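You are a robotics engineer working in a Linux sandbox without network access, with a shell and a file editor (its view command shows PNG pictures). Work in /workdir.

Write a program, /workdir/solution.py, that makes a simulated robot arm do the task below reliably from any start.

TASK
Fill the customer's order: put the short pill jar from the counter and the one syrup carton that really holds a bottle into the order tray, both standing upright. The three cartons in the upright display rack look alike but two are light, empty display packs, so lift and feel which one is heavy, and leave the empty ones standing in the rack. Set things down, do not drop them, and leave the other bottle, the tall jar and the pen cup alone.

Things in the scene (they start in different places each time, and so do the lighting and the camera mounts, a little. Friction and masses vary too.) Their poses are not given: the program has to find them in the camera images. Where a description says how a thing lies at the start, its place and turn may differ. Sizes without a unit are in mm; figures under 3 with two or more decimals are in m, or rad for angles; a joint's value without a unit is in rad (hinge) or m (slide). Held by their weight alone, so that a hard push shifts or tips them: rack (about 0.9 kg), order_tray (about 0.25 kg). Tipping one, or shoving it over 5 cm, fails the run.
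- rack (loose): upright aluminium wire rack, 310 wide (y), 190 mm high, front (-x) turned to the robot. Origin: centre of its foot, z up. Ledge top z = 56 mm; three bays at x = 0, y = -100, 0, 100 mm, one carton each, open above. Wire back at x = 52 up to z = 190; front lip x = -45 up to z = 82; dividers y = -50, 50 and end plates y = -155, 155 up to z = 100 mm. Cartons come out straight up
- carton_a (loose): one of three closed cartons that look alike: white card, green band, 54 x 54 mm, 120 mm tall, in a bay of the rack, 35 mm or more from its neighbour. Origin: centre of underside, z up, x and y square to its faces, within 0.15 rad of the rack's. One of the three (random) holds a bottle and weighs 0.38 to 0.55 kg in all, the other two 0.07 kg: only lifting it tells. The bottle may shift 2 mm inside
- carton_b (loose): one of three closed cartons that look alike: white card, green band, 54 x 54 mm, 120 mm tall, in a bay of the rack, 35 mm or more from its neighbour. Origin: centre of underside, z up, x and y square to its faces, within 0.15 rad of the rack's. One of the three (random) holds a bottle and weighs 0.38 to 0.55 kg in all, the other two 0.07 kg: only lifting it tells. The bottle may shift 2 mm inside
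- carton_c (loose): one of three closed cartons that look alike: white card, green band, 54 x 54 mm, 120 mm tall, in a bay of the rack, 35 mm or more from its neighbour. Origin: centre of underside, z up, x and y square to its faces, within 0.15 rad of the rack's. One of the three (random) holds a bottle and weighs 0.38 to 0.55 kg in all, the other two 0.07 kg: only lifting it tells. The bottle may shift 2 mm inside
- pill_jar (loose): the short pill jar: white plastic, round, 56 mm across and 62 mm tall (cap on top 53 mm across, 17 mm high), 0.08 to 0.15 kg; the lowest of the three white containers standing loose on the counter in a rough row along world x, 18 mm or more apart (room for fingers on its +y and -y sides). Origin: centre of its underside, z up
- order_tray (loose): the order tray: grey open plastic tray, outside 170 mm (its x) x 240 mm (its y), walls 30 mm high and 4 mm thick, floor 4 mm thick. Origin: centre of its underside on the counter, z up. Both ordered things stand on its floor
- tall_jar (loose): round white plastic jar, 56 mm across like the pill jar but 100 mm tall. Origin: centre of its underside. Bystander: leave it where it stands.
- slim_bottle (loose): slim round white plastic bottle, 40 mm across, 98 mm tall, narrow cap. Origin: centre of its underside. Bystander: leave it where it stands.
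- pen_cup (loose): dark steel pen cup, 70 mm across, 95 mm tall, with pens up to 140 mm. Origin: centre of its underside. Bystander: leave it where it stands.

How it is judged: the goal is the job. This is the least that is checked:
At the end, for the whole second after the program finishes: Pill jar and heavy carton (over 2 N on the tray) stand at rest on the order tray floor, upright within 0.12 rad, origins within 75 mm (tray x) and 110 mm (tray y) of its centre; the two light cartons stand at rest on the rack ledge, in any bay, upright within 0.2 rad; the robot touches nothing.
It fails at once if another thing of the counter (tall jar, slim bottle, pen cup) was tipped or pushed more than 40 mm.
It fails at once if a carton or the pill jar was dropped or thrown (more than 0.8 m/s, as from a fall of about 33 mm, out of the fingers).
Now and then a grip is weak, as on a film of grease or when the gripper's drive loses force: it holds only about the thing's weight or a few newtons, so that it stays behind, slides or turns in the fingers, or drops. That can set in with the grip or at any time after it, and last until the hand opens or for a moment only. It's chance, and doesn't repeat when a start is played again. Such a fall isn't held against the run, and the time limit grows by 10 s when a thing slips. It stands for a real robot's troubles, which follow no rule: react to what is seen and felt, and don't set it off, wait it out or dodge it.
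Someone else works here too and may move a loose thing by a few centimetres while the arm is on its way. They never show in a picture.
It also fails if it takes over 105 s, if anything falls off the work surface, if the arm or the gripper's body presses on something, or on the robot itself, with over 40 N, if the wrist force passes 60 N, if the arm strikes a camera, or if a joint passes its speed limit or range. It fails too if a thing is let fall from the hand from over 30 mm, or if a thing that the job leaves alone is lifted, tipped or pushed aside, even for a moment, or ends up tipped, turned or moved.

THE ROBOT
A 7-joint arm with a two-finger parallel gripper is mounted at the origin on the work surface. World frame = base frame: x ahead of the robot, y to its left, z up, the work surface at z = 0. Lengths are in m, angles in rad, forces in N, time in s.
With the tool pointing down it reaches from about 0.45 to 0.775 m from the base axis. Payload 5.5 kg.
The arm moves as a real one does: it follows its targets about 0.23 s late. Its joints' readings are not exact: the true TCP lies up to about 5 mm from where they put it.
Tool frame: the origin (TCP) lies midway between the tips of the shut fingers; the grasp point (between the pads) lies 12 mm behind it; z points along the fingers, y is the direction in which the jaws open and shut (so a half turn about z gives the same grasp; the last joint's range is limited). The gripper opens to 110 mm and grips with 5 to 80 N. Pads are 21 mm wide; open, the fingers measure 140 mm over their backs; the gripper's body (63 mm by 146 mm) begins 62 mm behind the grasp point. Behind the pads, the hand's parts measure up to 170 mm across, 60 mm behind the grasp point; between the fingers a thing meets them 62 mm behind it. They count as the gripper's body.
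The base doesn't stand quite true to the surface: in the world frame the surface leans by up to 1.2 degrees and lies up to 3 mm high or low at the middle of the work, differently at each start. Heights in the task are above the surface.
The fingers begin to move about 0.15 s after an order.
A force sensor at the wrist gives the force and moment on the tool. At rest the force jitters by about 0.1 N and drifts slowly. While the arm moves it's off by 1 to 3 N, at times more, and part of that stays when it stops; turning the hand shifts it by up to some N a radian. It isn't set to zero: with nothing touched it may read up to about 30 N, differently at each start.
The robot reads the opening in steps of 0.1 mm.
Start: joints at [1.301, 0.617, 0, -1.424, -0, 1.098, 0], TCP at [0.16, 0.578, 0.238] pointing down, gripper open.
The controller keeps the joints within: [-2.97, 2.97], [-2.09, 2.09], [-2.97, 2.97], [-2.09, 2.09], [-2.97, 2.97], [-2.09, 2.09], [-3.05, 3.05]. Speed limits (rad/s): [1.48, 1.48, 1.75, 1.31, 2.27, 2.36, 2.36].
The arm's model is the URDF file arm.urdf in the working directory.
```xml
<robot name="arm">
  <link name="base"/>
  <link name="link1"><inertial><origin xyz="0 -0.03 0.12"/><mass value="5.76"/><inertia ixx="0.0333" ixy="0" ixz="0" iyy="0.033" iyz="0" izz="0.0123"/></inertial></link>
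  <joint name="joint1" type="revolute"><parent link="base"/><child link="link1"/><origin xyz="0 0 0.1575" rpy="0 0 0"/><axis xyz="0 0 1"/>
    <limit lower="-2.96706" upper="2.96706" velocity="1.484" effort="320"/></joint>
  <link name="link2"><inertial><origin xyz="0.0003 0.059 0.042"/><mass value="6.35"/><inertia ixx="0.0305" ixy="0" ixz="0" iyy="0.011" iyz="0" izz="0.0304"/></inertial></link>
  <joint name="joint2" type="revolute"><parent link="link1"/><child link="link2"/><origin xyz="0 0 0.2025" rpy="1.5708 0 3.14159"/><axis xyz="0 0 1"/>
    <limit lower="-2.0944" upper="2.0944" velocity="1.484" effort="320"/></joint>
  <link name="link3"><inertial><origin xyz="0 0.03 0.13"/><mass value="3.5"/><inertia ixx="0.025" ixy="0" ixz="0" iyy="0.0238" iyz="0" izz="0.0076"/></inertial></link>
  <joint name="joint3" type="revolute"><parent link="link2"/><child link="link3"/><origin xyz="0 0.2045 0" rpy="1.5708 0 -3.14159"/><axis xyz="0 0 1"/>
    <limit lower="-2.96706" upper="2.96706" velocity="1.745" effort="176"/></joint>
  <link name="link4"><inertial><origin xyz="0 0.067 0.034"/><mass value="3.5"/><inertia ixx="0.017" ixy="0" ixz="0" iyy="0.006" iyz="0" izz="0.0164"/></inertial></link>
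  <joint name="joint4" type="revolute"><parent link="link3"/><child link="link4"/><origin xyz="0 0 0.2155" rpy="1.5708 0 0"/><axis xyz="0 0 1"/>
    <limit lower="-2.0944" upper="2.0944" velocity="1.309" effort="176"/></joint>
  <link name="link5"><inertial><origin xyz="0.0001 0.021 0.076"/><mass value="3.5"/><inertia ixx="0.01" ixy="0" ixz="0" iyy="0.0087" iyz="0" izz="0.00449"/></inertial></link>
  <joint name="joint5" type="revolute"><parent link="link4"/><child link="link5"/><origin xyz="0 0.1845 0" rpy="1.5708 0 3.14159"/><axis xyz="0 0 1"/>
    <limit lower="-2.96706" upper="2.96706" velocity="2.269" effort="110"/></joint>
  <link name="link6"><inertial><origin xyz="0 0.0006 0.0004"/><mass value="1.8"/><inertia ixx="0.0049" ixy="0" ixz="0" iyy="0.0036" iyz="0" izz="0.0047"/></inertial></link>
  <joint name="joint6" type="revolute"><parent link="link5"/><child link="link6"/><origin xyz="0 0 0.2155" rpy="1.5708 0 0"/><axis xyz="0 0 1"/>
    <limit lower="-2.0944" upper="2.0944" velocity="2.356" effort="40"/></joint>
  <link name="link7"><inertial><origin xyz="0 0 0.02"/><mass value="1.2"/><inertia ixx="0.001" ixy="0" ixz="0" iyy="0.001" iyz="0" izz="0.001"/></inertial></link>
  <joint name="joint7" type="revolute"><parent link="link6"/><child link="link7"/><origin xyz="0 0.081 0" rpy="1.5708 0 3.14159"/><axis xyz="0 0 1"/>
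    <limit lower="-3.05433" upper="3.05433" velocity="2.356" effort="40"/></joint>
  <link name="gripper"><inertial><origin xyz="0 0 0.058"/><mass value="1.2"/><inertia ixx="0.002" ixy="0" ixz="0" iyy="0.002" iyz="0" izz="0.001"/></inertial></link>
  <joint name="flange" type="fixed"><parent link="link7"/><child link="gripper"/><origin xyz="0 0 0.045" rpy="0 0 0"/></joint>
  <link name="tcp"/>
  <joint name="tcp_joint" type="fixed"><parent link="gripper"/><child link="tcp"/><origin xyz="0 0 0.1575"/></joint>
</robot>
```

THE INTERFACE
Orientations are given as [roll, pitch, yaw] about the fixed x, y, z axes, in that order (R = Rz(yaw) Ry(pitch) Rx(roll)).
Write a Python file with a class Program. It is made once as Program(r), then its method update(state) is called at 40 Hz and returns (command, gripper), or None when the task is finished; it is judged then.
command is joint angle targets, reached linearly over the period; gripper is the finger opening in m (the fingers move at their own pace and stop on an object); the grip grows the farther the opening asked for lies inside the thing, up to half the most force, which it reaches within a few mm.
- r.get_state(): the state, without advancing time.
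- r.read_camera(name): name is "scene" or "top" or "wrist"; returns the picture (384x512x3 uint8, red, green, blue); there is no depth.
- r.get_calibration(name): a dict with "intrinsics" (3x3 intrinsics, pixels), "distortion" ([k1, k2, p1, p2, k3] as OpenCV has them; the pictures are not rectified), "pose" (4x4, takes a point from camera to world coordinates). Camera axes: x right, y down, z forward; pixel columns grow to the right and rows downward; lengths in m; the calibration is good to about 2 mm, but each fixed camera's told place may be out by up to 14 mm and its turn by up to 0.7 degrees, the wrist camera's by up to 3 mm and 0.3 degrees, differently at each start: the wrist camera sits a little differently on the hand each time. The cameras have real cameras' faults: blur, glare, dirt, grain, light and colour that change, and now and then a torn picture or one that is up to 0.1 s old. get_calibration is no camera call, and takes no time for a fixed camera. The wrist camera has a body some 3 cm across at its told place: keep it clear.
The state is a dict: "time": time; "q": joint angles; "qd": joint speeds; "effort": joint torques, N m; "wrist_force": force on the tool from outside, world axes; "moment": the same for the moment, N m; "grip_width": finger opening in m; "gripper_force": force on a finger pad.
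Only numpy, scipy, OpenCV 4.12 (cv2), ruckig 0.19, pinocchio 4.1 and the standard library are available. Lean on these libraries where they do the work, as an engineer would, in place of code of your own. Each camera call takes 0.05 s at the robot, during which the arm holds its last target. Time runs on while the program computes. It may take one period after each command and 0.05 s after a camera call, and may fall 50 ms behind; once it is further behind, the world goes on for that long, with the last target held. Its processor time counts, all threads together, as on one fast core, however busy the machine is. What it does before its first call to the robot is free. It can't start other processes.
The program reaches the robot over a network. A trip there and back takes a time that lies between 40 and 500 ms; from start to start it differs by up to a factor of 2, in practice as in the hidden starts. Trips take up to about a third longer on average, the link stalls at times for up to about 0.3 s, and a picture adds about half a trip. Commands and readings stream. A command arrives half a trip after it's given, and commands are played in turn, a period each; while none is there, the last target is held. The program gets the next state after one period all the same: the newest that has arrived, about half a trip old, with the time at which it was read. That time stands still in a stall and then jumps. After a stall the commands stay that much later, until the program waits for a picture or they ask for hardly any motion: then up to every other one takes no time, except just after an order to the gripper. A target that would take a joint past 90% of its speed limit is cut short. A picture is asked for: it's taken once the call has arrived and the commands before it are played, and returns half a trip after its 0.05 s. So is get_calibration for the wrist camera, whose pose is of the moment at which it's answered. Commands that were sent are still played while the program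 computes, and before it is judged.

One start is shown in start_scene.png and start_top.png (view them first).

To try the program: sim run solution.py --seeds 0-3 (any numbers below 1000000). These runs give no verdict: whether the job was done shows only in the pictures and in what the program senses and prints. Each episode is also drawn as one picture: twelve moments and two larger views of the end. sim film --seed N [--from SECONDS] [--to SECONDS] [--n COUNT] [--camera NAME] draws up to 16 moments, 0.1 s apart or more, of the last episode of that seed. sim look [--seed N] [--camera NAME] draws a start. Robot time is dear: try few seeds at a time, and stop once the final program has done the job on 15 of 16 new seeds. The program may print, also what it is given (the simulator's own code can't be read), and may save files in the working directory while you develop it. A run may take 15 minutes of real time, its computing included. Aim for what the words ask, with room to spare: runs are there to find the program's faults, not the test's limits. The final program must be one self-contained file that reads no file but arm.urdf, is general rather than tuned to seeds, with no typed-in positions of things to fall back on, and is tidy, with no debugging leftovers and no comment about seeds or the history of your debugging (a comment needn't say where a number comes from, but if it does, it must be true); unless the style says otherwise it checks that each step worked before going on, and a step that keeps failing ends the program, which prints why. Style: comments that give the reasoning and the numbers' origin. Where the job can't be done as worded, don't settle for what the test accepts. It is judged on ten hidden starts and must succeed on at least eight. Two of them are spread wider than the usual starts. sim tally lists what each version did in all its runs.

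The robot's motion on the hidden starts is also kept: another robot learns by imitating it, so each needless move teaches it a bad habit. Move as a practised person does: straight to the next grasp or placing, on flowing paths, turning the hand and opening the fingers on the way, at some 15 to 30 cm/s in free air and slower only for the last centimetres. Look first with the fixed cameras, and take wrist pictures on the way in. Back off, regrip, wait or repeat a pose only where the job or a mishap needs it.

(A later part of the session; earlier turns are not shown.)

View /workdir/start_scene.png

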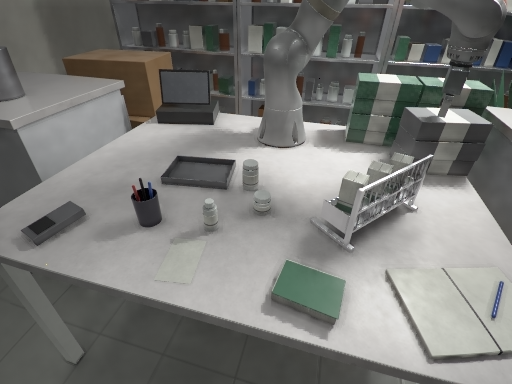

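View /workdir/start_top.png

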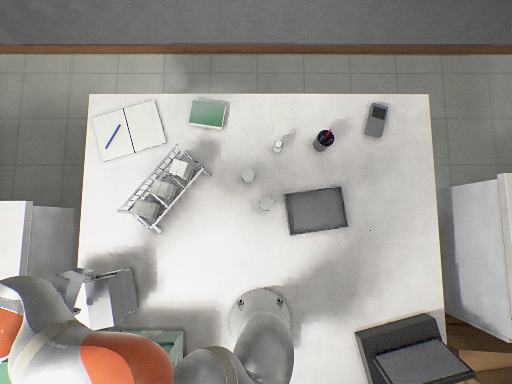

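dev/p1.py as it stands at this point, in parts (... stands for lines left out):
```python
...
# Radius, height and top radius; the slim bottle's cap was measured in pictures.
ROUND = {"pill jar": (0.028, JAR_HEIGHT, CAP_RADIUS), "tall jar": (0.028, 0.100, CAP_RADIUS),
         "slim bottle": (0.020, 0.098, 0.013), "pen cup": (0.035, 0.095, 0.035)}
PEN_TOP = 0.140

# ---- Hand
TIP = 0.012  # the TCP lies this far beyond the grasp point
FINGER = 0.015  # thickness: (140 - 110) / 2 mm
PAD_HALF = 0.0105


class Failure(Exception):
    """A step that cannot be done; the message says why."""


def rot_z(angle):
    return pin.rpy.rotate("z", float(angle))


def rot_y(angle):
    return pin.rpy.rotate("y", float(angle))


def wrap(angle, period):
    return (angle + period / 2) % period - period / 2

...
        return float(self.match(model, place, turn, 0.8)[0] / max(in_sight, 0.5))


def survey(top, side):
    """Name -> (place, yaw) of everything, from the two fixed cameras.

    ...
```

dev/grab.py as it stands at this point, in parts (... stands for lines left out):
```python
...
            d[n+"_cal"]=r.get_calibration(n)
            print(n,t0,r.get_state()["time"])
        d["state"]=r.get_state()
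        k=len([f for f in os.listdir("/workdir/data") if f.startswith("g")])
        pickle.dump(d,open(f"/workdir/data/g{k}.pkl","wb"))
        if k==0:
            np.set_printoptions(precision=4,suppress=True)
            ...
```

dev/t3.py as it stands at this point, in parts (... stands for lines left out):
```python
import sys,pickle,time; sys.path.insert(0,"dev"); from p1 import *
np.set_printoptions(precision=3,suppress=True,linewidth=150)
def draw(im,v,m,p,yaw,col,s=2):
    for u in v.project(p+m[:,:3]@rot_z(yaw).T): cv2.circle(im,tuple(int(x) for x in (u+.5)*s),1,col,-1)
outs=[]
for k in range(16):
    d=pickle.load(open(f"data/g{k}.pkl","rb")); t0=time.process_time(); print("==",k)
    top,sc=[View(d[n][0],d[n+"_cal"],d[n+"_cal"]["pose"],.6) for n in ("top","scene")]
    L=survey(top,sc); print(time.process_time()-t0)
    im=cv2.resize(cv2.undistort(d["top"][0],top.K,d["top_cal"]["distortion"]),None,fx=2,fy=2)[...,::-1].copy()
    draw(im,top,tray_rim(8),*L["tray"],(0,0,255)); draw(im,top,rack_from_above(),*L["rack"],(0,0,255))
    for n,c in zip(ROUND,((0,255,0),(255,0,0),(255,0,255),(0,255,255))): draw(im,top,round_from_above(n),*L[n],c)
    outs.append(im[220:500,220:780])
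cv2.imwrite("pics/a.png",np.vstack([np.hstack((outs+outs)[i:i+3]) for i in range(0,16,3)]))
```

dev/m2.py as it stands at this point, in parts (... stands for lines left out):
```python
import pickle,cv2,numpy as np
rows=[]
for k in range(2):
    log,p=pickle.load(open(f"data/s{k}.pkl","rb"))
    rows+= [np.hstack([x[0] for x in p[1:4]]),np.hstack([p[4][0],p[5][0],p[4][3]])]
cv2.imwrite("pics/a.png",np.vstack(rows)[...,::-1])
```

```bash
cd /workdir; python3 - <<'E'
s=open("dev/p1.py").read()
s=s[:s.index("def survey(top, side)")]
s+='''def share_out(options):
    """Name -> (score, place): the best choice from each thing's options in which no
    two things stand in one place. Both jars' caps look the same from above."""
    for choice in sorted(itertools.product(*options.values()), key=lambda c: -sum(o[0] for o in c)):
        places = [o[1] for o in choice if o[1] is not None]
        if all(level(a - b) > 0.05 for a, b in itertools.combinations(places, 2)):
            return dict(zip(options, choice))
    raise Failure("the jars cannot be told apart")


def counter(step):
    """Grid on the counter in front of the arm, to a little beyond its reach."""
    points = grid(np.zeros(3), 0.85, step)
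    return points[(level(points) > 0.37) & (level(points) < 0.85) & (points[:, 0] > 0.25)]


def survey(top, side):
    """Name -> (place, yaw) of everything, from the two fixed cameras.

    Places are all the top camera's, so that they share one calibration error. The side
    camera only votes: it tells the rack from other clutter and one jar from the other.
    """
    def locate(name, above, aside, yaws, count):
        options = []
        for _, p, a in top.search(above, counter(0.014), yaws, 1.8, count):
            score, p, a = top.search(above, grid(p, 0.012, 0.003), a + np.linspace(-0.08, 0.08, 7), 0.8)[0]
            # The two cameras' errors add up to as much as 45 mm on the counter.
            vote, there, _ = side.search(aside, grid(p, 0.045, 0.005), [a - 0.03, a, a + 0.03], 1.0)[0]
            options.append((score + vote, p, a, there - p))
        score, p, a, gap = max(options, key=lambda o: o[0])
        if score < 0.7:  # true matches were measured at 0.83 and more
            raise Failure(f"the fixed cameras do not show the {name}")
        return p, a, gap

    tray, tray_yaw, tray_gap = locate("tray", tray_rim(6), tray_rim(10), np.arange(-1.57, 1.57, 0.12), 2)
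    rack, rack_yaw, rack_gap = locate("rack", rack_from_above(), rack_from_behind(),
                                      np.arange(-0.8, 1.7, 0.12), 4)
    layout = {"tray": (tray, tray_yaw), "rack": (rack, rack_yaw)}
    square = rectangle(CARTON_WIDTH / 2, CARTON_WIDTH / 2, LEDGE + CARTON_HEIGHT, 6, 1)
    for name, y in zip(CARTONS, BAYS):
        bay = rack + y * rot_z(rack_yaw)[:, 1]
        yaw = top.search(square, grid(bay, 0.006, 0.003), rack_yaw + np.arange(-0.6, 0.7, 0.06), 0.8)[0][2]
        layout[name] = (bay + LEDGE * UP, yaw)

    def outside(places):  # of the rack with its feet, and of the tray
        for centre, yaw, half in ((rack, rack_yaw, (0.095, 0.175)), (tray, tray_yaw, TRAY_HALF + 0.015)):
            places = places[np.any(np.abs((places - centre) @ rot_z(yaw))[:, :2] > half, axis=1)]
        return places

    cup = top.search(round_from_above("pen cup"), outside(counter(0.007)), [0.0], 1.0)[0][1]
    layout["pen cup"] = (cup, 0.0)
    # The row of containers runs along x, so it can only stand between rack and tray.
    row = outside(counter(0.004))
    row = row[((row[:, 1] - rack[1]) * (row[:, 1] - tray[1]) < 0) & (level(row - cup) > 0.07)]
    options = {name: [] for name in CONTAINERS}
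    for name in CONTAINERS:
        for score, p, _ in top.search(round_from_above(name), row, [0.0], 0.6, 8, 0.02):
            near = grid(p + (tray_gap + rack_gap) / 2, 0.018, 0.003)
            vote = side.search(round_from_side(name, side.eye - p), near, [0.0], 0.6)[0][0]
            options[name].append((score + vote, p))
    return layout | {name: (p, 0.0) for name, (_, p) in share_out(options).items()}


def find_tops(view, near, reach, count=3):
    """Carton tops within reach of a point and at about its height: (score, centre, yaw)."""
    found = []
    for _, p, a in view.search(carton_top(6), grid(near, reach, 0.005), np.arange(0, np.pi, 0.11), 3.5, count):
        score, p, a = view.search(carton_top(10), grid(p, 0.0045, 0.0015), a + np.linspace(-0.08, 0.08, 5), 1.5)[0]
        if score > 0.6 * GOOD_MATCH:
            found.append(view.fit(carton_top(16), p, a))
    return [f for f in found if f[0] > GOOD_MATCH]


def find_round(view, name, near, reach):
    """Standing containers of this kind near a place: (score, place)."""
    radius, height, top = ROUND[name]
    bearing = np.arctan2(*(view.eye - near)[1::-1])
    # Under the hand's shadow a cap can be darker than the counter, so no polarity.
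    model = np.vstack([arc(top, height, 32), arc(top, height - CAP_HEIGHT, 8, 0, bearing, 0.8),
                       arc(radius, 0.016, 6, 0, bearing, 0.8)])
    found = []
    for _, p, _ in view.search(model, grid(near, reach, 0.003), [0.0], 2.5, 2, 0.03):
        score, p, _ = view.fit(arc(top, height, 48), p, 0.0, turns=False)
        if score > GOOD_MATCH and abs(p[2] - near[2]) < 0.018:  # half the jars' difference
            found.append((score, p))
    return found


# ======================================================================= Arm and paths

class Arm:
    """Kinematics of the grasp point. Joint 3 is kept at zero: the elbow stays up."""

    DOWN = np.diag([-1.0, 1.0, -1.0])  # the TCP frame's axes at yaw = tilt = 0

    def __init__(self):
        self.model = pin.buildModelFromUrdf("arm.urdf")
        self.data = self.model.createData()
        tcp = self.model.frames[self.model.getFrameId("tcp")]
        self.frame = self.model.addFrame(pin.Frame(
            "grasp", tcp.parentJoint, tcp.placement * pin.SE3(self.DOWN, -TIP * UP), pin.OP_FRAME))
        self.data = self.model.createData()

    def hand(self, q):
        """4x4 pose of the hand: origin at the grasp point, z back along the fingers."""
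        pin.framesForwardKinematics(self.model, self.data, q)
        return self.data.oMf[self.frame].homogeneous

    def solve(self, q, pose, rounds=2):
        """Newton steps from q towards a pose; returns the joints and the error before the last."""
        goal = turn_of(pose)
        for _ in range(rounds):
            now = self.hand(q)
            error = np.r_[pose[:3] - now[:3, 3], pin.log3(goal @ now[:3, :3].T), -q[2]]
            J = np.vstack([pin.computeFrameJacobian(self.model, self.data, q, self.frame,
                                                    pin.LOCAL_WORLD_ALIGNED), np.eye(7)[2]])
            q = q + np.linalg.solve(J.T @ J + 1e-6 * np.eye(7), J.T @ error)
        return q, np.linalg.norm(error)

    def follow(self, q, poses):
        """Joints along closely spaced poses, or None if the arm cannot follow them."""
        joints = []
        for pose in poses:
            q, error = self.solve(q, pose, 3)
            if error > 1e-3 or np.any(np.abs(q) > self.model.upperPositionLimit - 0.03):
                return None
            joints.append(q)
        return np.array(joints)

    @staticmethod
    def reaches(pose):
        """Quick test by the distance from shoulder to wrist, from the URDF's lengths:
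        0.412 with the elbow at its limit, 0.82 stretched, less a margin at both ends."""
        wrist = pose[:3] + 0.2715 * turn_of(pose)[:, 2]
        return 0.425 < np.linalg.norm(wrist - 0.36 * UP) < 0.805


def turn_of(pose):
    return rot_z(pose[3]) @ rot_y(pose[4])


def raised(pose, rise):
    return pose + [0, 0, rise, 0, 0]


def at_z(pose, z):
    return raised(pose, z - pose[2])


class Path:
    """Straight legs between poses, with rounded corners, by arc length."""

    # A radian counts as 0.2 m, so the hand turns at 1.4 rad/s at most.
    METRIC = np.array([1, 1, 1, 0.2, 0.2])

    def __init__(self, poses, rounding):
        corners = [poses[0]]
        for pose in poses[1:]:
            if np.linalg.norm((pose - corners[-1]) * self.METRIC) > 1e-5:
                corners.append(pose)
        legs = np.linalg.norm(np.diff(corners, axis=0) * self.METRIC, axis=1)
        u = np.linspace(0, 1, 60)[:, None]
        points = [corners[0]]
        for i in range(1, len(corners) - 1):  # a leg between two corners gives each a half
            before = min(rounding / legs[i - 1], 1.0 if i == 1 else 0.5)
            after = min(rounding / legs[i], 1.0 if i == len(corners) - 2 else 0.5)
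            points.append(corners[i] + (1 - u) ** 2 * before * (corners[i - 1] - corners[i])
                          + u ** 2 * after * (corners[i + 1] - corners[i]))
        self.points = np.vstack(points + [poses[-1]])
        self.s = np.r_[0, np.cumsum(np.linalg.norm(np.diff(self.points, axis=0) * self.METRIC, axis=1))]
        self.length = self.s[-1]

    def at(self, s):
        return np.stack([np.interp(s, self.s, column) for column in self.points.T], axis=-1)

    def samples(self, step):
        return self.at(np.linspace(0, self.length, int(self.length / step) + 2))


def box_points(x, y, z, step=0.02):
    """Points on the edges of a box that spans the ranges x, y, z."""
    axes = [np.linspace(a, b, int(np.ceil((b - a) / step)) + 1) for a, b in (x, y, z)]
    points = np.array(list(itertools.product(*axes)))
    return points[sum(np.isin(points[:, i], axes[i][[0, -1]]) for i in range(3)) >= 2]


def hand_points(opening):
    """The parts of the hand that could meet something, in the hand's frame."""
    inner, outer = opening / 2, opening / 2 + FINGER
    return np.vstack([
        box_points((-PAD_HALF, PAD_HALF), (inner, outer), (-0.013, 0.03), 0.025),
        box_points((-PAD_HALF, PAD_HALF), (-outer, -inner), (-0.013, 0.03), 0.025),
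        box_points((-0.0315, 0.0315), (-0.085, 0.085), (0.06, 0.06)),
        box_points((-0.0315, 0.0315), (-0.073, 0.073), (0.13, 0.13), 0.05),
        box_points((0.058, 0.094), (-0.018, 0.018), (0.107, 0.143), 0.04),  # the camera
        arc(0.07, 0.19, 8)[:, :3], arc(0.09, 0.27, 8)[:, :3]])  # the arm's wrist, generously


def clearances(poses, points, blocks):
    """Least gap, for each pose and block, between the hand's points and the block.
    A block is a rounded upright prism: x, y, yaw, half length, half width, radius, top."""
    world = np.array([pose[:3] + points @ turn_of(pose).T for pose in poses], np.float32)
    x, y, yaw, hx, hy, radius, top = np.array(blocks, np.float32).T[:, :, None]
    dx, dy = world[:, None, :, 0] - x, world[:, None, :, 1] - y
    u = np.maximum(np.abs(dx * np.cos(yaw) + dy * np.sin(yaw)) - hx, 0)
    v = np.maximum(np.abs(dy * np.cos(yaw) - dx * np.sin(yaw)) - hy, 0)
    return np.maximum(np.sqrt(u * u + v * v) - radius, world[:, None, :, 2] - top).min(axis=2)


# ======================================================================= The job

@dataclass
class Thing:
    name: str
    place: np.ndarray  # its origin: the centre of the underside
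    yaw: float
    close_up: bool = False  # measured by the wrist camera, not only by the fixed ones

    def blocks(self):
        """What it takes up, as blocks for clearances()."""
        if self.name == "rack":  # wire back, front lip, end plates and dividers
            parts = [(0.052, 0, 0, 0.155, 0.006, 0.19), (-0.045, 0, 0, 0.155, 0.002, 0.082)]
            parts += [(0, y, 0.05, 0, 0.002, 0.1) for y in (-0.155, -0.05, 0.05, 0.155)]
        elif self.name == "tray":
            hx, hy = TRAY_HALF - TRAY_WALL / 2
            parts = [(x, 0, 0, hy, TRAY_WALL / 2, TRAY_RIM) for x in (-hx, hx)]
            parts += [(0, y, hx, 0, TRAY_WALL / 2, TRAY_RIM) for y in (-hy, hy)]
        elif self.name in CARTONS:
            parts = [(0, 0, CARTON_WIDTH / 2, CARTON_WIDTH / 2, 0, CARTON_HEIGHT)]
        elif self.name == "pen cup":  # the pens lean out a little
            parts = [(0, 0, 0, 0, ROUND[self.name][0] + 0.01, PEN_TOP)]
        else:
            parts = [(0, 0, 0, 0, *ROUND[self.name][:2])]
        doubt = 0.0 if self.close_up else 0.008
        return [(*(self.place + rot_z(self.yaw) @ [x, y, 0])[:2], self.yaw, hx, hy, radius + doubt,
                 self.place[2] + top) for x, y, hx, hy, radius, top in parts]


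class Mishap(Exception):
    """A step went wrong in a way that is worth another try."""


class Program:
    def __init__(self, r):
        self.r = r
        self.arm = Arm()
        self.script = self.run()
        self.recent = deque(maxlen=80)

    def update(self, state):
        self.state = state
        if not self.recent or state["time"] > self.recent[-1]["time"]:  # not during a stall
            self.recent.append(state)
        try:
            return next(self.script, None)
        except Failure as why:
            print(f"Stopped: {why}.")
            return None

    # ---- Feeling

    def lifting(self, count=3, state=None):
        """The upward force on the hand: the median of the latest readings."""
        return float(np.median([s["wrist_force"][2] for s in list(self.recent)[-count:]]))

    def where(self, state=None):
        return self.arm.hand((state or self.state)["q"])[:3, 3]

    def gripping(self):
        return any(s["gripper_force"] > 0.5 for s in list(self.recent)[-4:])

    # ---- Moving

    def command(self, pose):
        q, _ = self.arm.solve(self.q, pose)
        target = q + LEAD * (q - self.q) / DT
        self.q, self.pose = q, pose
        return target, self.opening

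    def hold(self, done, patience):
        """Stand still until done(), or for at most patience seconds; returns done()."""
        for _ in range(int(patience / DT)):
            if done():
                return True
            yield self.q, self.opening
        return done()

    def settle(self, within=0.001):
        if not (yield from self.hold(lambda: np.linalg.norm(self.where() - self.pose[:3]) < within, 2.0)):
            print("The arm is slow to arrive.")

    def move(self, poses, speed, rounding=0.05, creep=0.0, creep_speed=SLOW, stop=None):
        """Flow through poses; the last `creep` metres go at creep_speed. If stop() turns
        true on the way, brake on the path and return True."""
        path = Path([self.pose, *poses], rounding)
        if path.length < 1e-4:
            return False
        joints = self.arm.follow(self.q, path.samples(0.025))
        if joints is None:
            raise Failure("the arm cannot reach there")
        per_metre = np.abs(np.diff(joints, axis=0)).max(0) * (len(joints) - 1) / path.length
        speed = min(speed, 0.6 / np.max(per_metre / self.arm.model.velocityLimit))
        stages = [(path.length, 0.0, min(speed, creep_speed) if creep else speed)]
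        if 0 < creep < path.length - 0.005:
            stages.insert(0, (path.length - creep, min(speed, creep_speed), speed))
        timing, now, step = ruckig.Ruckig(1, DT), ruckig.InputParameter(1), ruckig.OutputParameter(1)
        now.max_acceleration, now.max_jerk = [ACCELERATION], [JERK]
        stopped = False
        for end, end_speed, top_speed in stages:
            now.target_position, now.target_velocity, now.max_velocity = [end], [end_speed], [top_speed]
            result = ruckig.Result.Working
            while result == ruckig.Result.Working:
                if not stopped and stop and stop():
                    stopped = True
                    now.control_interface, now.target_velocity = ruckig.ControlInterface.Velocity, [0.0]
                result = timing.update(now, step)
                step.pass_to_input(now)
                yield self.command(path.at(step.new_position[0]))
            if stopped:
                break
        return stopped

    def blocks(self, without=()):
        return [b for t in self.things.values() if t.name not in without and t is not self.held
                for b in t.blocks()]

    def body(self, opening=None):
        """Points of the hand and of what it holds."""
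        points = hand_points(opening or self.opening)
        return np.vstack([points, self.load]) if self.held else points

    def travel(self, goal, speed=FAST, least_rise=0.0, stop=None):
        """Go to goal by the shortest arch that keeps clear of everything."""
        start, points, blocks = self.pose, self.body(), self.blocks()
        # Any container might have been moved, so always cross above their height.
        low = [max(p[2], OVER_JARS - (points @ turn_of(p).T)[:, 2].min()) for p in (start, goal)]
        low[0] = max(low[0], start[2] + least_rise)
        # The straight line must not pass nearer to the base than the arm can fold.
        middle = (start + goal) / 2
        bulge = max(0.0, min(0.46, level(start[:3]), level(goal[:3])) / level(middle[:3]) - 1)
        middle[:2] *= 1 + bulge
        ends = clearances([start, goal], points, blocks)
        rises = sorted(itertools.product(np.arange(0, 0.13, 0.03), np.arange(0, 0.1, 0.045)),
                       key=lambda h: h[0] + 2 * h[1])
        for first, second in rises:
            vias = [at_z(start, low[0] + first), at_z(goal, low[1] + second)]
            if bulge > 0.01:
                vias.insert(1, at_z(middle, (vias[0][2] + vias[1][2]) / 2))
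            samples = Path([start, *vias, goal], 0.05).samples(0.025)
            # What is near at either end must be left behind, not grazed.
            need = np.minimum(MARGIN, np.minimum(*(
                gap - 0.003 + 0.25 * level(samples[:, :3] - end[:3])[:, None]
                for gap, end in zip(ends, (start, goal)))))
            if np.all(clearances(samples, points, blocks) >= need):
                return (yield from self.move([*vias, goal], speed, stop=stop))
        raise Failure("there is no clear way")

    def descend(self, poses, creep, creep_speed, limit):
        """Go down through poses, stopping where the hand is pushed up by more than limit.
        Returns whether it was; the hand is then back at the height of first touch."""
        free, touch = self.lifting(6), []

        def pushed():
            if not touch and self.lifting(2) - free > limit:
                touch.append(self.where(self.recent[-3])[2])
            return bool(touch)

        yield from self.move(poses, APPROACH, creep=creep, creep_speed=creep_speed, stop=pushed)
        yield from self.hold(lambda: pushed() or np.linalg.norm(self.where() - self.pose[:3]) < 0.001, 1.5)
        if touch:
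            yield from self.move([at_z(self.pose, touch[0])], APPROACH)
        return bool(touch)

    # ---- Looking

    def fixed_view(self, name):
        calibration = self.r.get_calibration(name)
        return View(self.r.read_camera(name), calibration, calibration["pose"], 0.6)

    def wrist_view(self):
        """A wrist picture with the hand's own parts left out."""
        # Readings are a trip old by the time the picture is taken, and the rest of
        # the way shrinks to under a millimetre in that time.
        yield from self.settle(0.003)
        picture = self.r.read_camera("wrist")
        state = self.r.get_state()
        hand, opening = self.arm.hand(state["q"]), state["grip_width"]
        view = View(picture, self.lens, hand @ self.mount, 1.0)
        view.hand = hand
        if not self.mount_checked:
            self.check_mount(view, opening)
        for side in (-1, 1):
            finger = box_points((-PAD_HALF, PAD_HALF), sorted(side * (opening / 2 + np.array([0, FINGER]))),
                                (-0.013, 0.06), 1)
            view.hide(hand[:3, 3] + finger @ hand[:3, :3].T)
        view.hide(hand[:3, 3] + box_points((0, 0.027), (-0.07, 0.07), (0.06, 0.06), 1) @ hand[:3, :3].T)
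        return view

    def check_mount(self, view, opening):
        """The camera sits up to 3 mm from its told place. The fingers in the picture show where."""
        origin, turn = view.hand[:3, 3], view.hand[:3, :3]
        model, found = finger_edges(opening), origin
        cube = np.array(list(itertools.product(range(-5, 6), repeat=3)))
        for step, blur in ((0.001, 1.5), (0.0002, None)):
            places = found + step * cube
            found = places[view.match(model, places, turn, blur).argmax()]
        if view.quality(model, found, turn) > GOOD_MATCH:
            view.eye += origin - found
            self.mount[:3, 3] += turn.T @ (origin - found)
            self.mount_checked = True
        print("mount", 1000 * turn.T @ (origin - found), view.quality(model, found, turn))

    def look(self, find, what):
        """What find(view) returns; a spoilt picture gets two more chances."""
        for _ in range(3):
            found = find((yield from self.wrist_view()))
            if found is not None:
                return found
        raise Mishap(f"the wrist camera does not show the {what}")

    def measured(self, thing, place, yaw):
        """Take over a wrist measurement. Things seen only from afar are corrected by the
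        top camera's error, taken as the median of all first measurements' shifts."""
        if not thing.close_up:
            self.shifts.append(place - thing.place + self.far_error)
            error = np.median(self.shifts, axis=0) * [1, 1, 0]
            error *= min(1, 0.02 / max(level(error), 1e-9))  # more than that is a thing moved
            for other in self.things.values():
                if not other.close_up:
                    other.place = other.place + error - self.far_error
            self.far_error = error
        thing.place, thing.yaw, thing.close_up = place, yaw, True

    def sight_carton(self, view, carton):
        """Update a carton in the rack, and with it the rack and the other cartons."""
        rack, height = self.things["rack"], CARTON_HEIGHT * UP
        tops = [t for t in find_tops(view, carton.place + height, 0.06)
                if abs(t[1][2] - CARTON_HEIGHT - carton.place[2]) < 0.025]
        print("tops", [(round(t[0], 2), t[1] - carton.place - height, round(wrap(t[2] - carton.yaw, np.pi), 2)) for t in tops])
        if not tops:
            return None
        # If the rack was moved by half a bay two may be as near: an end bay's is the outer.
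        outward = BAYS[CARTONS.index(carton.name)] * rot_z(rack.yaw)[:, 1]
        _, top, yaw = min(tops, key=lambda t: level(t[1] - carton.place) - 10 * outward @ t[1])
        group = [rack] + [self.things[n] for n in CARTONS if n != carton.name]
        offsets = [t.place - carton.place for t in group]
        self.measured(carton, top - height, carton.yaw + wrap(yaw - carton.yaw, np.pi / 2))
        for thing, offset in zip(group, offsets):
            thing.place, thing.close_up = carton.place + offset, True
        return carton

    def sight_containers(self, view):
        """Update the containers in sight; returns the pill jar if it is among them."""
        jar = self.things["pill jar"]
        options = {}
        for name in CONTAINERS:
            options[name] = [(0.0, None)] + find_round(view, name, self.things[name].place, 0.06)
        if len(options["pill jar"]) == 1 or max(o[0] for o in options["pill jar"]) < 0.6:
            options["tall jar"] += find_round(view, "tall jar", jar.place, 0.06)
        print("round", {n: [(round(o[0], 2), o[1] - self.things[n].place) for o in v[1:]] for n, v in options.items()})
        found = {n: p for n, (_, p) in share_out(options).items() if p is not None}
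        tall = self.things["tall jar"]
        if "pill jar" not in found and "tall jar" in found and \\
                level(found["tall jar"] - jar.place) < level(found["tall jar"] - tall.place):
            jar.place, tall.place = tall.place, jar.place
            self.measured(tall, found["tall jar"], 0.0)
            raise Mishap("that one is the tall jar")
        for name, place in found.items():
            self.measured(self.things[name], place, 0.0)
        return jar if "pill jar" in found else None

    def sight_tray(self, view):
        """Update the tray, and what stands in it."""
        tray = self.things["tray"]
        if self.held:
            view.hide(view.hand[:3, 3] + self.load @ view.hand[:3, :3].T)
        # The rim's inner edge, 4 mm from the outer, would otherwise pass for it.
        inner = TRAY_HALF - TRAY_WALL
        model = np.vstack([tray_rim(40), rectangle(*inner, TRAY_RIM, 20)])
        options = []
        for _, p, a in view.search(tray_rim(14), grid(tray.place, 0.07, 0.005),
                                   tray.yaw + np.arange(-0.3, 0.31, 0.05), 4.0, 2, 0.015):
            ray = view.at_height(p + TRAY_RIM * UP, p[2] + TRAY_RIM + 0.004) - p - TRAY_RIM * UP
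            places = np.vstack([grid(p + k * ray, 0.006, 0.0015) for k in range(-3, 4)])
            _, p, a = view.search(model, places, a + np.linspace(-0.03, 0.03, 5), 1.2)[0]
            options.append(view.fit(model, p, a))
        score, place, yaw = max(options, key=lambda o: o[0])
        print("tray", [(round(o[0], 2), o[1] - tray.place, round(o[2] - tray.yaw, 3)) for o in options], place)
        if score < GOOD_MATCH:
            return None
        for thing in self.delivered:
            offset = rot_z(yaw - tray.yaw) @ (thing.place - tray.place)
            thing.place, thing.yaw = place + offset, thing.yaw + yaw - tray.yaw
        self.measured(tray, place, yaw)
        return tray

    def sight_slide(self, view):
        """How far the held thing has slid down between the fingers, from where its top shows."""
        origin, turn = view.hand[:3, 3], view.hand[:3, :3]
        model = carton_top(24) if self.held.name in CARTONS else arc(CAP_RADIUS, 0, 64)
        top = self.load[:, 2].max()
        # Sliding down and lying further forward look much alike, but the second is
        # known from the look before the grasp.
        steps = np.array(list(itertools.product(np.linspace(-0.002, 0.002, 5), np.linspace(-0.003, 0.003, 9),
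                                                np.arange(-0.045, 0.007, 0.001))))
        places = origin + (steps + top * UP) @ turn.T
        best = view.match(model, places, turn, 1.2).argmax()
        score = view.quality(model, places[best], turn)
        print("slide", steps[best], round(score, 2))
        return -steps[best, 2] if score > 0.7 * GOOD_MATCH else None

    # ---- Handling

    def viewpoint(self, pose, z):
        """Above a pose, and set back so that the fingers hide none of what lies under it."""
        return at_z(pose, z) - np.r_[0.015 * rot_z(pose[3])[:, 0], 0, 0]

    def roomiest(self, poses, costs, points, blocks):
        """The reachable pose with the most room; beyond MARGIN only its cost decides."""
        room = clearances(poses, points, blocks).min(axis=1)
        for i in np.argsort(np.asarray(costs) - np.minimum(room, MARGIN)):
            if self.arm.reaches(poses[i]) and abs(poses[i][3] - np.arctan2(poses[i][1], poses[i][0])) < 2.7:
                return poses[i], room[i]
        raise Failure("it is out of the arm's reach")

    def grasp_pose(self, thing):
        if thing.name in CARTONS:
            return np.r_[thing.place + (CARTON_HEIGHT - CARTON_DEPTH) * UP, thing.yaw, 0]
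        yaws = np.arange(-1.6, 1.61, 0.1)
        poses = [np.r_[thing.place + JAR_GRIP * UP, yaw, 0] for yaw in yaws]
        pose, room = self.roomiest(poses, 0.004 * np.abs(yaws - self.pose[3]), hand_points(OPEN),
                                   self.blocks([thing.name]))
        print("grasp", pose, room)
        return pose

    def grasp(self, thing):
        """Come in over a thing, look, go down and close on it. Returns the upward force
        on the empty hand there."""
        is_carton = thing.name in CARTONS
        self.opening = OPEN
        height = thing.place[2] + CARTON_HEIGHT + 0.055 if is_carton else OVER_JARS + 0.013
        yield from self.travel(self.viewpoint(self.grasp_pose(thing), height),
                               FAST if level(thing.place - self.pose[:3]) > 0.15 else APPROACH,
                               least_rise=0.0 if self.mount_checked else 0.03)
        yield from self.look((lambda view: self.sight_carton(view, thing)) if is_carton
                             else self.sight_containers, thing.name)
        pose = self.grasp_pose(thing)
        if (yield from self.descend([at_z(pose, self.pose[2] - 0.012), pose], 0.015, SLOW, 8.0)):
            raise Mishap(f"the hand met something on its way down to the {thing.name}")
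        width = CARTON_WIDTH if is_carton else JAR_WIDTH
        self.opening, since = width - SQUEEZE, self.state["time"]
        closed = yield from self.hold(
            lambda: all(s["gripper_force"] > 2 for s in list(self.recent)[-4:]), 1.5)
        free = [s["wrist_force"][2] for s in self.recent if s["time"] >= since and s["grip_width"] > OPEN - 0.004]
        print("closed", self.state["grip_width"], self.state["gripper_force"], len(free))
        if not closed or abs(self.state["grip_width"] - width) > 0.005:
            yield from self.release()
            raise Mishap(f"the fingers did not close squarely on the {thing.name}")
        bottom = thing.place[2] - pose[2]
        self.load = box_points((-width / 2, width / 2), (-width / 2, width / 2),
                               (bottom, bottom + CARTON_HEIGHT), 0.06) if is_carton else \\
            np.vstack([arc(width / 2, z, 12)[:, :3] for z in (bottom, bottom + JAR_HEIGHT)])
        self.held = thing
        return np.median(free)

    def release(self):
        self.opening, self.held = OPEN, None
        if not (yield from self.hold(lambda: self.state["grip_width"] > JAR_WIDTH + 0.004, 2.0)):
            raise Failure("the fingers do not open")

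    def weigh(self, carton):
        """Lift a carton a little. A heavy one is kept in the hand, a light one put back."""
        free = yield from self.grasp(carton)
        rest = self.pose
        yield from self.move([raised(rest, TEST_LIFT)], APPROACH)
        # A heavy carton that stays behind in a weak grip would feel light: see that it rose.
        slid = yield from self.look(self.sight_slide, "carton in the hand")
        since = self.r.get_state()["time"]
        yield from self.hold(lambda: self.state["time"] > since + 0.12, 1.0)
        weight = free - self.lifting(5)
        print(f"{carton.name}: {weight:.1f} N")
        if slid < 0.006 and weight > HEAVY:
            return True
        yield from self.descend([raised(rest, max(0.0, slid - 0.003))], 0.0, SLOW, weight + 4.0)
        yield from self.release()
        if slid >= 0.006:
            raise Mishap(f"the {carton.name} slid in the fingers")
        return False

    def spot(self):
        """Where to stand the held thing: the carton at the tray's far end from the jars,
        the jar at the near end, 120 mm apart so that the hand fits beside the carton."""
        tray = self.things["tray"]
        near_end = np.sign((self.things["tall jar"].place - tray.place) @ rot_z(tray.yaw)[:, 1])
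        is_carton = self.held.name in CARTONS
        wish = near_end * (-0.062 if is_carton else 0.058)
        z = TRAY_WALL - self.load[:, 2].min()
        poses, costs = [], []
        for x, dy, turn in itertools.product((0, -0.02, 0.02, -0.04, 0.04), (0, -0.015, 0.015),
                                             (0,) if is_carton else (0, -0.4, 0.4, -0.8, 0.8)):
            poses.append(np.r_[tray.place + rot_z(tray.yaw) @ [x, wish + dy, z], tray.yaw + turn, 0])
            costs.append(0.1 * abs(x) + (0.6 if is_carton else 0.1) * abs(dy) + 0.004 * abs(poses[-1][3] - self.pose[3]))
        pose, room = self.roomiest(poses, costs, self.body(OPEN), self.blocks())
        print("spot", pose, room)
        return pose

    def deliver(self):
        """Carry the held thing to the tray and stand it there."""
        thing = self.held
        over = self.viewpoint(self.spot(), OVER_JARS - self.load[:, 2].min())
        if (yield from self.travel(over, stop=lambda: not self.gripping())):
            raise Failure(f"the {thing.name} was lost")
        view = yield from self.wrist_view()
        slid = self.sight_slide(view) or 0.0
        self.load = self.load - slid * UP
        if self.sight_tray(view) is None:
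            yield from self.look(self.sight_tray, "tray")
        pose = self.spot()
        stands = yield from self.descend([at_z(pose, self.pose[2] - 0.015), raised(pose, -0.012)],
                                         0.012 + 0.008, TOUCH, 3.0)
        print("stands", stands, self.pose[2] - pose[2])
        thing.place = self.pose[:3] + self.load[:, 2].min() * UP
        thing.yaw = self.pose[3]
        self.delivered.append(thing)
        yield from self.release()

    def attempt(self, step, *args):
        for _ in range(4):
            try:
                return (yield from step(*args))
            except Mishap as what:
                print(f"Trying again: {what}.")
        raise Failure("it keeps going wrong")

    def run(self):
        self.q, self.opening = self.state["q"].copy(), self.state["grip_width"]
        hand = self.arm.hand(self.q)
        self.pose = np.r_[hand[:3, 3], np.arctan2(hand[1, 0], hand[0, 0]), np.arcsin(-hand[2, 0])]
        self.lens = self.r.get_calibration("wrist")
        self.mount, self.mount_checked = np.linalg.inv(hand) @ self.lens["pose"], False
        self.held, self.delivered, self.shifts, self.far_error = None, [], [], np.zeros(3)
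        layout = survey(self.fixed_view("top"), self.fixed_view("scene"))
        self.things = {name: Thing(name, *found) for name, found in layout.items()}
        for name in CARTONS:
            if (yield from self.attempt(self.weigh, self.things[name])):
                break
        else:
            raise Failure("no carton is heavy")
        yield from self.deliver()
        yield from self.attempt(self.grasp, self.things["pill jar"])
        yield from self.deliver()
        yield from self.move([raised(self.pose, 0.12)], APPROACH)
        yield from self.wrist_view()
'''
s=s.replace('''PEN_TOP = 0.140
''','''PEN_TOP = 0.140
CONTAINERS = ("pill jar", "tall jar", "slim bottle")
CARTONS = ("first carton", "second carton", "third carton")
''').replace('''PAD_HALF = 0.0105
''','''PAD_HALF = 0.0105
OPEN = 0.076
SQUEEZE = 0.004
CARTON_DEPTH = 0.032
JAR_GRIP = 0.044
TEST_LIFT = 0.015
HEAVY = 2.2

# ---- Motion
FAST, APPROACH, SLOW, TOUCH = 0.28, 0.18, 0.06, 0.015
ACCELERATION, JERK = 0.8, 6.0
LEAD = 0.09
MARGIN = 0.02
OVER_JARS = 0.13
GOOD_MATCH = 0.3
''').replace('''def grid(''','''def level(vector):
    """Length in the plane of the counter."""
    return np.hypot(vector[..., 0], vector[..., 1])


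def grid(''')
open("solution.py","w").write(s)
E
cat > dev/hook.py <<'E'

import pickle as _pk, os as _os, time as _tm, builtins as _b
np.set_printoptions(precision=4,suppress=True,linewidth=170)
class _R:
    def __init__(s,r): s.r=r; s.pics=[]; s.cal={}
    def get_state(s): return s.r.get_state()
    def get_calibration(s,n): c=s.r.get_calibration(n); s.cal[n]=c; return c
    def read_camera(s,n):
        im=s.r.read_camera(n); p=s.p
        s.pics.append(dict(n=n,im=im,st=s.r.get_state(),mount=getattr(p,"mount",np.eye(4)).copy(),things={k:(t.place.copy(),t.yaw) for k,t in getattr(p,"things",{}).items()},held=p.held.name if getattr(p,"held",None) else None,load=getattr(p,"load",None))); return im
_P=Program
class Program(_P):
    def __init__(s,r):
        w=_R(r); w.p=s; super().__init__(w); s._log=[]; s._txt=[]
        def pr(*a):
            t="%.2f "%s.state["time"]+" ".join(str(x) for x in a).replace("array","").replace("np.float64",""); s._txt.append(t); _b.print(t)
        globals()["print"]=pr
    def update(s,st):
        t0=_tm.process_time()
        try: c=super().update(st)
        except Exception:
            import traceback; print(traceback.format_exc()); c=None
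        s._log.append((st,c,getattr(s,"pose",None),_tm.process_time()-t0))
        if c is None:
            k=len([f for f in _os.listdir("/workdir/data") if f.startswith("r")]); print("log",k)
            _pk.dump(dict(log=s._log,pics=s.r.pics,cal=s.r.cal,txt=s._txt),open(f"/workdir/data/r{k}.pkl","wb"))
        return c
E
cat > dev/go.sh <<'E'
cd /workdir; cat solution.py dev/hook.py > dev/run.py; sim run dev/run.py --seeds $1
E
sed -i 's/from p1 import/sys.path.insert(0,"."); from solution import/; s/; print("==",k)//; s/print(time.process_time()-t0)/print(k,round(time.process_time()-t0,2),L["pill jar"][0],L["slim bottle"][0],[round(float(L[c][1]-L["rack"][1]),2) for c in CARTONS])/' dev/t3.py; python3 dev/t3.py
cat > dev/t4.py <<'E'
import sys,pickle,time; sys.path.insert(0,"."); from solution import *
np.set_printoptions(precision=4,suppress=True,linewidth=150)
class R:
    def read_camera(s,n): return s.im
    def get_state(s): return s.st
def view(P,im,st):
    P.r.im,P.r.st=im,st; P.state=st; P.pose=np.r_[P.where(),0,0]
    try: next(P.wrist_view())
    except StopIteration as e: return e.value
def draw(im,v,m,p,yaw,col,s=1):
    for u in v.project(p+m[:,:3]@rot_z(yaw).T): cv2.circle(im,tuple(int(x) for x in (u+.5)*s),1,col,-1)
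if __name__=="__main__":
  for k in range(16):
    d=pickle.load(open(f"data/g{k}.pkl","rb")); P=Program(R()); P.lens=d["wrist_cal"]; P.mount=np.linalg.inv(P.arm.hand(d["state"]["q"]))@P.lens["pose"]; m0=P.mount.copy(); P.mount_checked=False
    view(P,d["wrist"][0],d["state"])
  o=[]
  for k in range(2):
    log,p=pickle.load(open(f"data/s{k}.pkl","rb"))
    for i in range(1,6):
        P.mount=m0.copy(); P.mount_checked=False; t0=time.process_time(); v=view(P,p[i][0],p[i][1]); im=p[i][0][...,::-1].copy(); im[v.open==0]//=2; t1=time.process_time()
        h=v.hand[:3,3]
        if i<3:
            for s,c,a in find_tops(v,np.r_[h[:2],.176],.12,5): print("top",round(s,2),c,round(a,3)); draw(im,v,carton_top(8),c,a,(0,0,255))
        elif i<5:
            for n in CONTAINERS:
                for s,c in find_round(v,n,np.r_[h[:2],0],.13): print(n,round(s,2),c); draw(im,v,round_from_above(n),c,0,(0,0,255))
        else:
            P.held=None;P.delivered=[];P.shifts=[];P.far_error=np.zeros(3); P.things={"tray":Thing("tray",np.array([[.48,-.37,0],[.575,-.331,0]][k]),-.15)}
            t=P.sight_tray(v); draw(im,v,tray_rim(20),t.place,t.yaw,(0,0,255))
        print("t",t1-t0,time.process_time()-t1); o.append(im)
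  cv2.imwrite("pics/a.png",np.vstack([np.hstack((o+o)[i:i+3]) for i in range(0,10,3)]))
E
python3 dev/t4.py
```

View /workdir/pics/a.png

```text
0 0.59 [ 0.654 -0.142  0.   ] [ 0.574 -0.078  0.   ] [0.3, 0.3, 0.42]
1 0.51 [ 0.514 -0.126  0.   ] [ 0.682 -0.018  0.   ] [0.36, 0.42, 0.42]
2 0.56 [ 0.462 -0.106  0.   ] [ 0.59  -0.038  0.   ] [0.54, 0.42, 0.3]
3 0.56 [ 0.67  -0.122  0.   ] [ 0.578 -0.018  0.   ] [0.42, 0.3, 0.24]
4 0.58 [ 0.562 -0.102  0.   ] [ 0.642 -0.074  0.   ] [0.48, 0.3, 0.3]
5 0.55 [0.55  0.054 0.   ] [ 0.626 -0.042  0.   ] [0.36, 0.42, 0.3]
6 0.64 [ 0.538 -0.114  0.   ] [ 0.434 -0.038  0.   ] [0.42, 0.42, 0.48]
7 0.63 [ 0.67  -0.082  0.   ] [ 0.49  -0.034  0.   ] [0.48, 0.48, 0.36]
8 0.64 [0.502 0.034 0.   ] [ 0.658 -0.042  0.   ] [0.48, 0.24, 0.48]
9 0.57 [ 0.502 -0.138  0.   ] [ 0.65 -0.07  0.  ] [0.42, 0.36, 0.36]
10 0.58 [0.63  0.002 0.   ] [ 0.398 -0.074  0.   ] [0.6, 0.42, 0.48]
11 0.55 [0.554 0.014 0.   ] [ 0.566 -0.094  0.   ] [0.42, 0.42, 0.36]
12 0.56 [0.674 0.022 0.   ] [ 0.446 -0.042  0.   ] [0.42, 0.6, 0.24]
13 0.56 [0.562 0.002 0.   ] [ 0.446 -0.002  0.   ] [0.36, 0.42, 0.36]
14 0.56 [0.526 0.062 0.   ] [ 0.558 -0.022  0.   ] [0.42, 0.3, 0.42]
15 0.57 [ 0.634 -0.082  0.   ] [ 0.678 -0.018  0.   ] [0.54, 0.48, 0.42]
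mount [ 0.4701  0.5454 -1.0008] 0.5934511423110962
mount [ 0.0065 -2.2803 -1.    ] 0.29122859239578247
mount [-1.4052 -0.1804 -1.5978] 0.6458698511123657
mount [1.0174 0.0738 0.1984] 0.5820229053497314
mount [-3.4031  0.3037  0.6054] 0.27217286825180054
mount [-1.785  -0.287   2.0029] 0.44228145480155945
mount [-1.138  -1.1442 -1.1982] 0.5155723094940186
mount [-1.0414  0.7506 -2.3983] 0.5467432737350464
mount [-1.2856  0.8901 -1.198 ] 0.5237408876419067
mount [-0.2061 -1.5093 -0.5997] 0.3551052212715149
mount [ 0.588  -2.1204  0.9991] 0.2672420144081116
mount [1.2973 0.5659 0.7979] 0.5624620318412781
mount [-1.3405  1.0828 -2.1979] 0.42277008295059204
mount [-2.317  -0.6397 -2.3963] 0.3543756604194641
mount [ 0.1382  0.2461 -0.8002] 0.7016452550888062
mount [-1.6233 -3.1457 -1.9974] 0.1323568969964981
mount [-3.0171  0.4514  1.4048] 0.321355938911438
top 0.48 [0.5975 0.2612 0.1733] 0.989
top 0.5 [0.5276 0.3447 0.1822] 1.058
top 0.37 [0.5203 0.3911 0.1826] 0.721
top 0.41 [0.5623 0.292  0.1555] 2.289
t 0.021385246999999996 0.0908971300000001
mount [-3.0177  0.4512  1.0048] 0.34808725118637085
top 0.4 [0.5156 0.3874 0.1671] 0.725
top 0.32 [0.6031 0.2859 0.1636] 0.714
top 0.37 [0.5722 0.3304 0.1822] 0.7
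top 0.33 [0.5258 0.3443 0.1718] 0.938
t 0.021135985999999995 0.09227917099999994
mount [-2.9977  0.4004  1.4048] 0.3539063632488251
pill jar 0.65 [ 0.5659 -0.1037 -0.011 ]
tall jar 0.51 [ 0.5076 -0.0207 -0.0146]
tall jar 0.36 [ 0.5811 -0.0878 -0.017 ]
slim bottle 0.62 [ 0.6515 -0.0708 -0.0078]
t 0.020906716000000047 0.204541235
mount [-2.9978  0.4001  1.4047] 0.38773027062416077
pill jar 0.64 [ 0.5642 -0.1031 -0.0108]
pill jar 0.48 [ 0.5293 -0.022  -0.0132]
t 0.06365352099999999 0.2719173480000001
mount [-2.7968  0.2     2.0045] 0.25543710589408875
tray [(0.72, array([ 0.017 , -0.0088,  0.0003]), np.float64(-0.038)), (0.62, array([ 0.0149, -0.0122, -0.0201]), np.float64(-0.041))] [ 0.497  -0.3788  0.0003]
t 0.06540410900000015 0.23773479199999992
mount [-1.252  -0.2493  2.602 ] 0.4217607378959656
top 0.54 [0.5849 0.2726 0.1763] 1.027
top 0.51 [0.6586 0.2051 0.1652] 0.958
top 0.44 [0.5715 0.3155 0.1803] 2.192
top 0.58 [0.5165 0.3525 0.1692] 1.006
top 0.33 [0.6563 0.2507 0.1884] 0.986
t 0.07980435800000008 0.2830407399999997
mount [-1.252  -0.2494  2.602 ] 0.37025541067123413
top 0.6 [0.6587 0.2081 0.1725] 0.962
top 0.44 [0.5978 0.2947 0.1737] 1.034
top 0.44 [0.5301 0.3753 0.1702] 1.015
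top 0.34 [0.6513 0.2504 0.1721] 0.647
t 0.02197177700000008 0.07886703100000014
mount [-1.1959 -0.1998  2.6019] 0.4024127721786499
pill jar 0.4 [0.5637 0.0549 0.0023]
tall jar 0.49 [ 0.4766 -0.0049 -0.0075]
tall jar 0.31 [ 0.5776  0.0489 -0.0115]
slim bottle 0.71 [ 0.6373 -0.0425 -0.0151]
t 0.02137706599999989 0.21392888500000007
mount [-1.3965 -0.4     2.2022] 0.3593517541885376
pill jar 0.38 [ 0.5763  0.0421 -0.0104]
tall jar 0.3 [0.592  0.0257 0.0006]
slim bottle 0.57 [ 0.6338 -0.0402 -0.0139]
slim bottle 0.39 [0.605  0.0173 0.0008]
t 0.07921146199999995 0.23732972399999985
mount [-1.1959 -0.2     2.6019] 0.5409245491027832
tray [(0.86, array([ 0.0132, -0.0069, -0.0013]), np.float64(0.044)), (0.86, array([ 0.0132, -0.0069, -0.0014]), np.float64(0.045))] [ 0.5882 -0.3379 -0.0013]
t 0.06394917899999975 0.266025274
```

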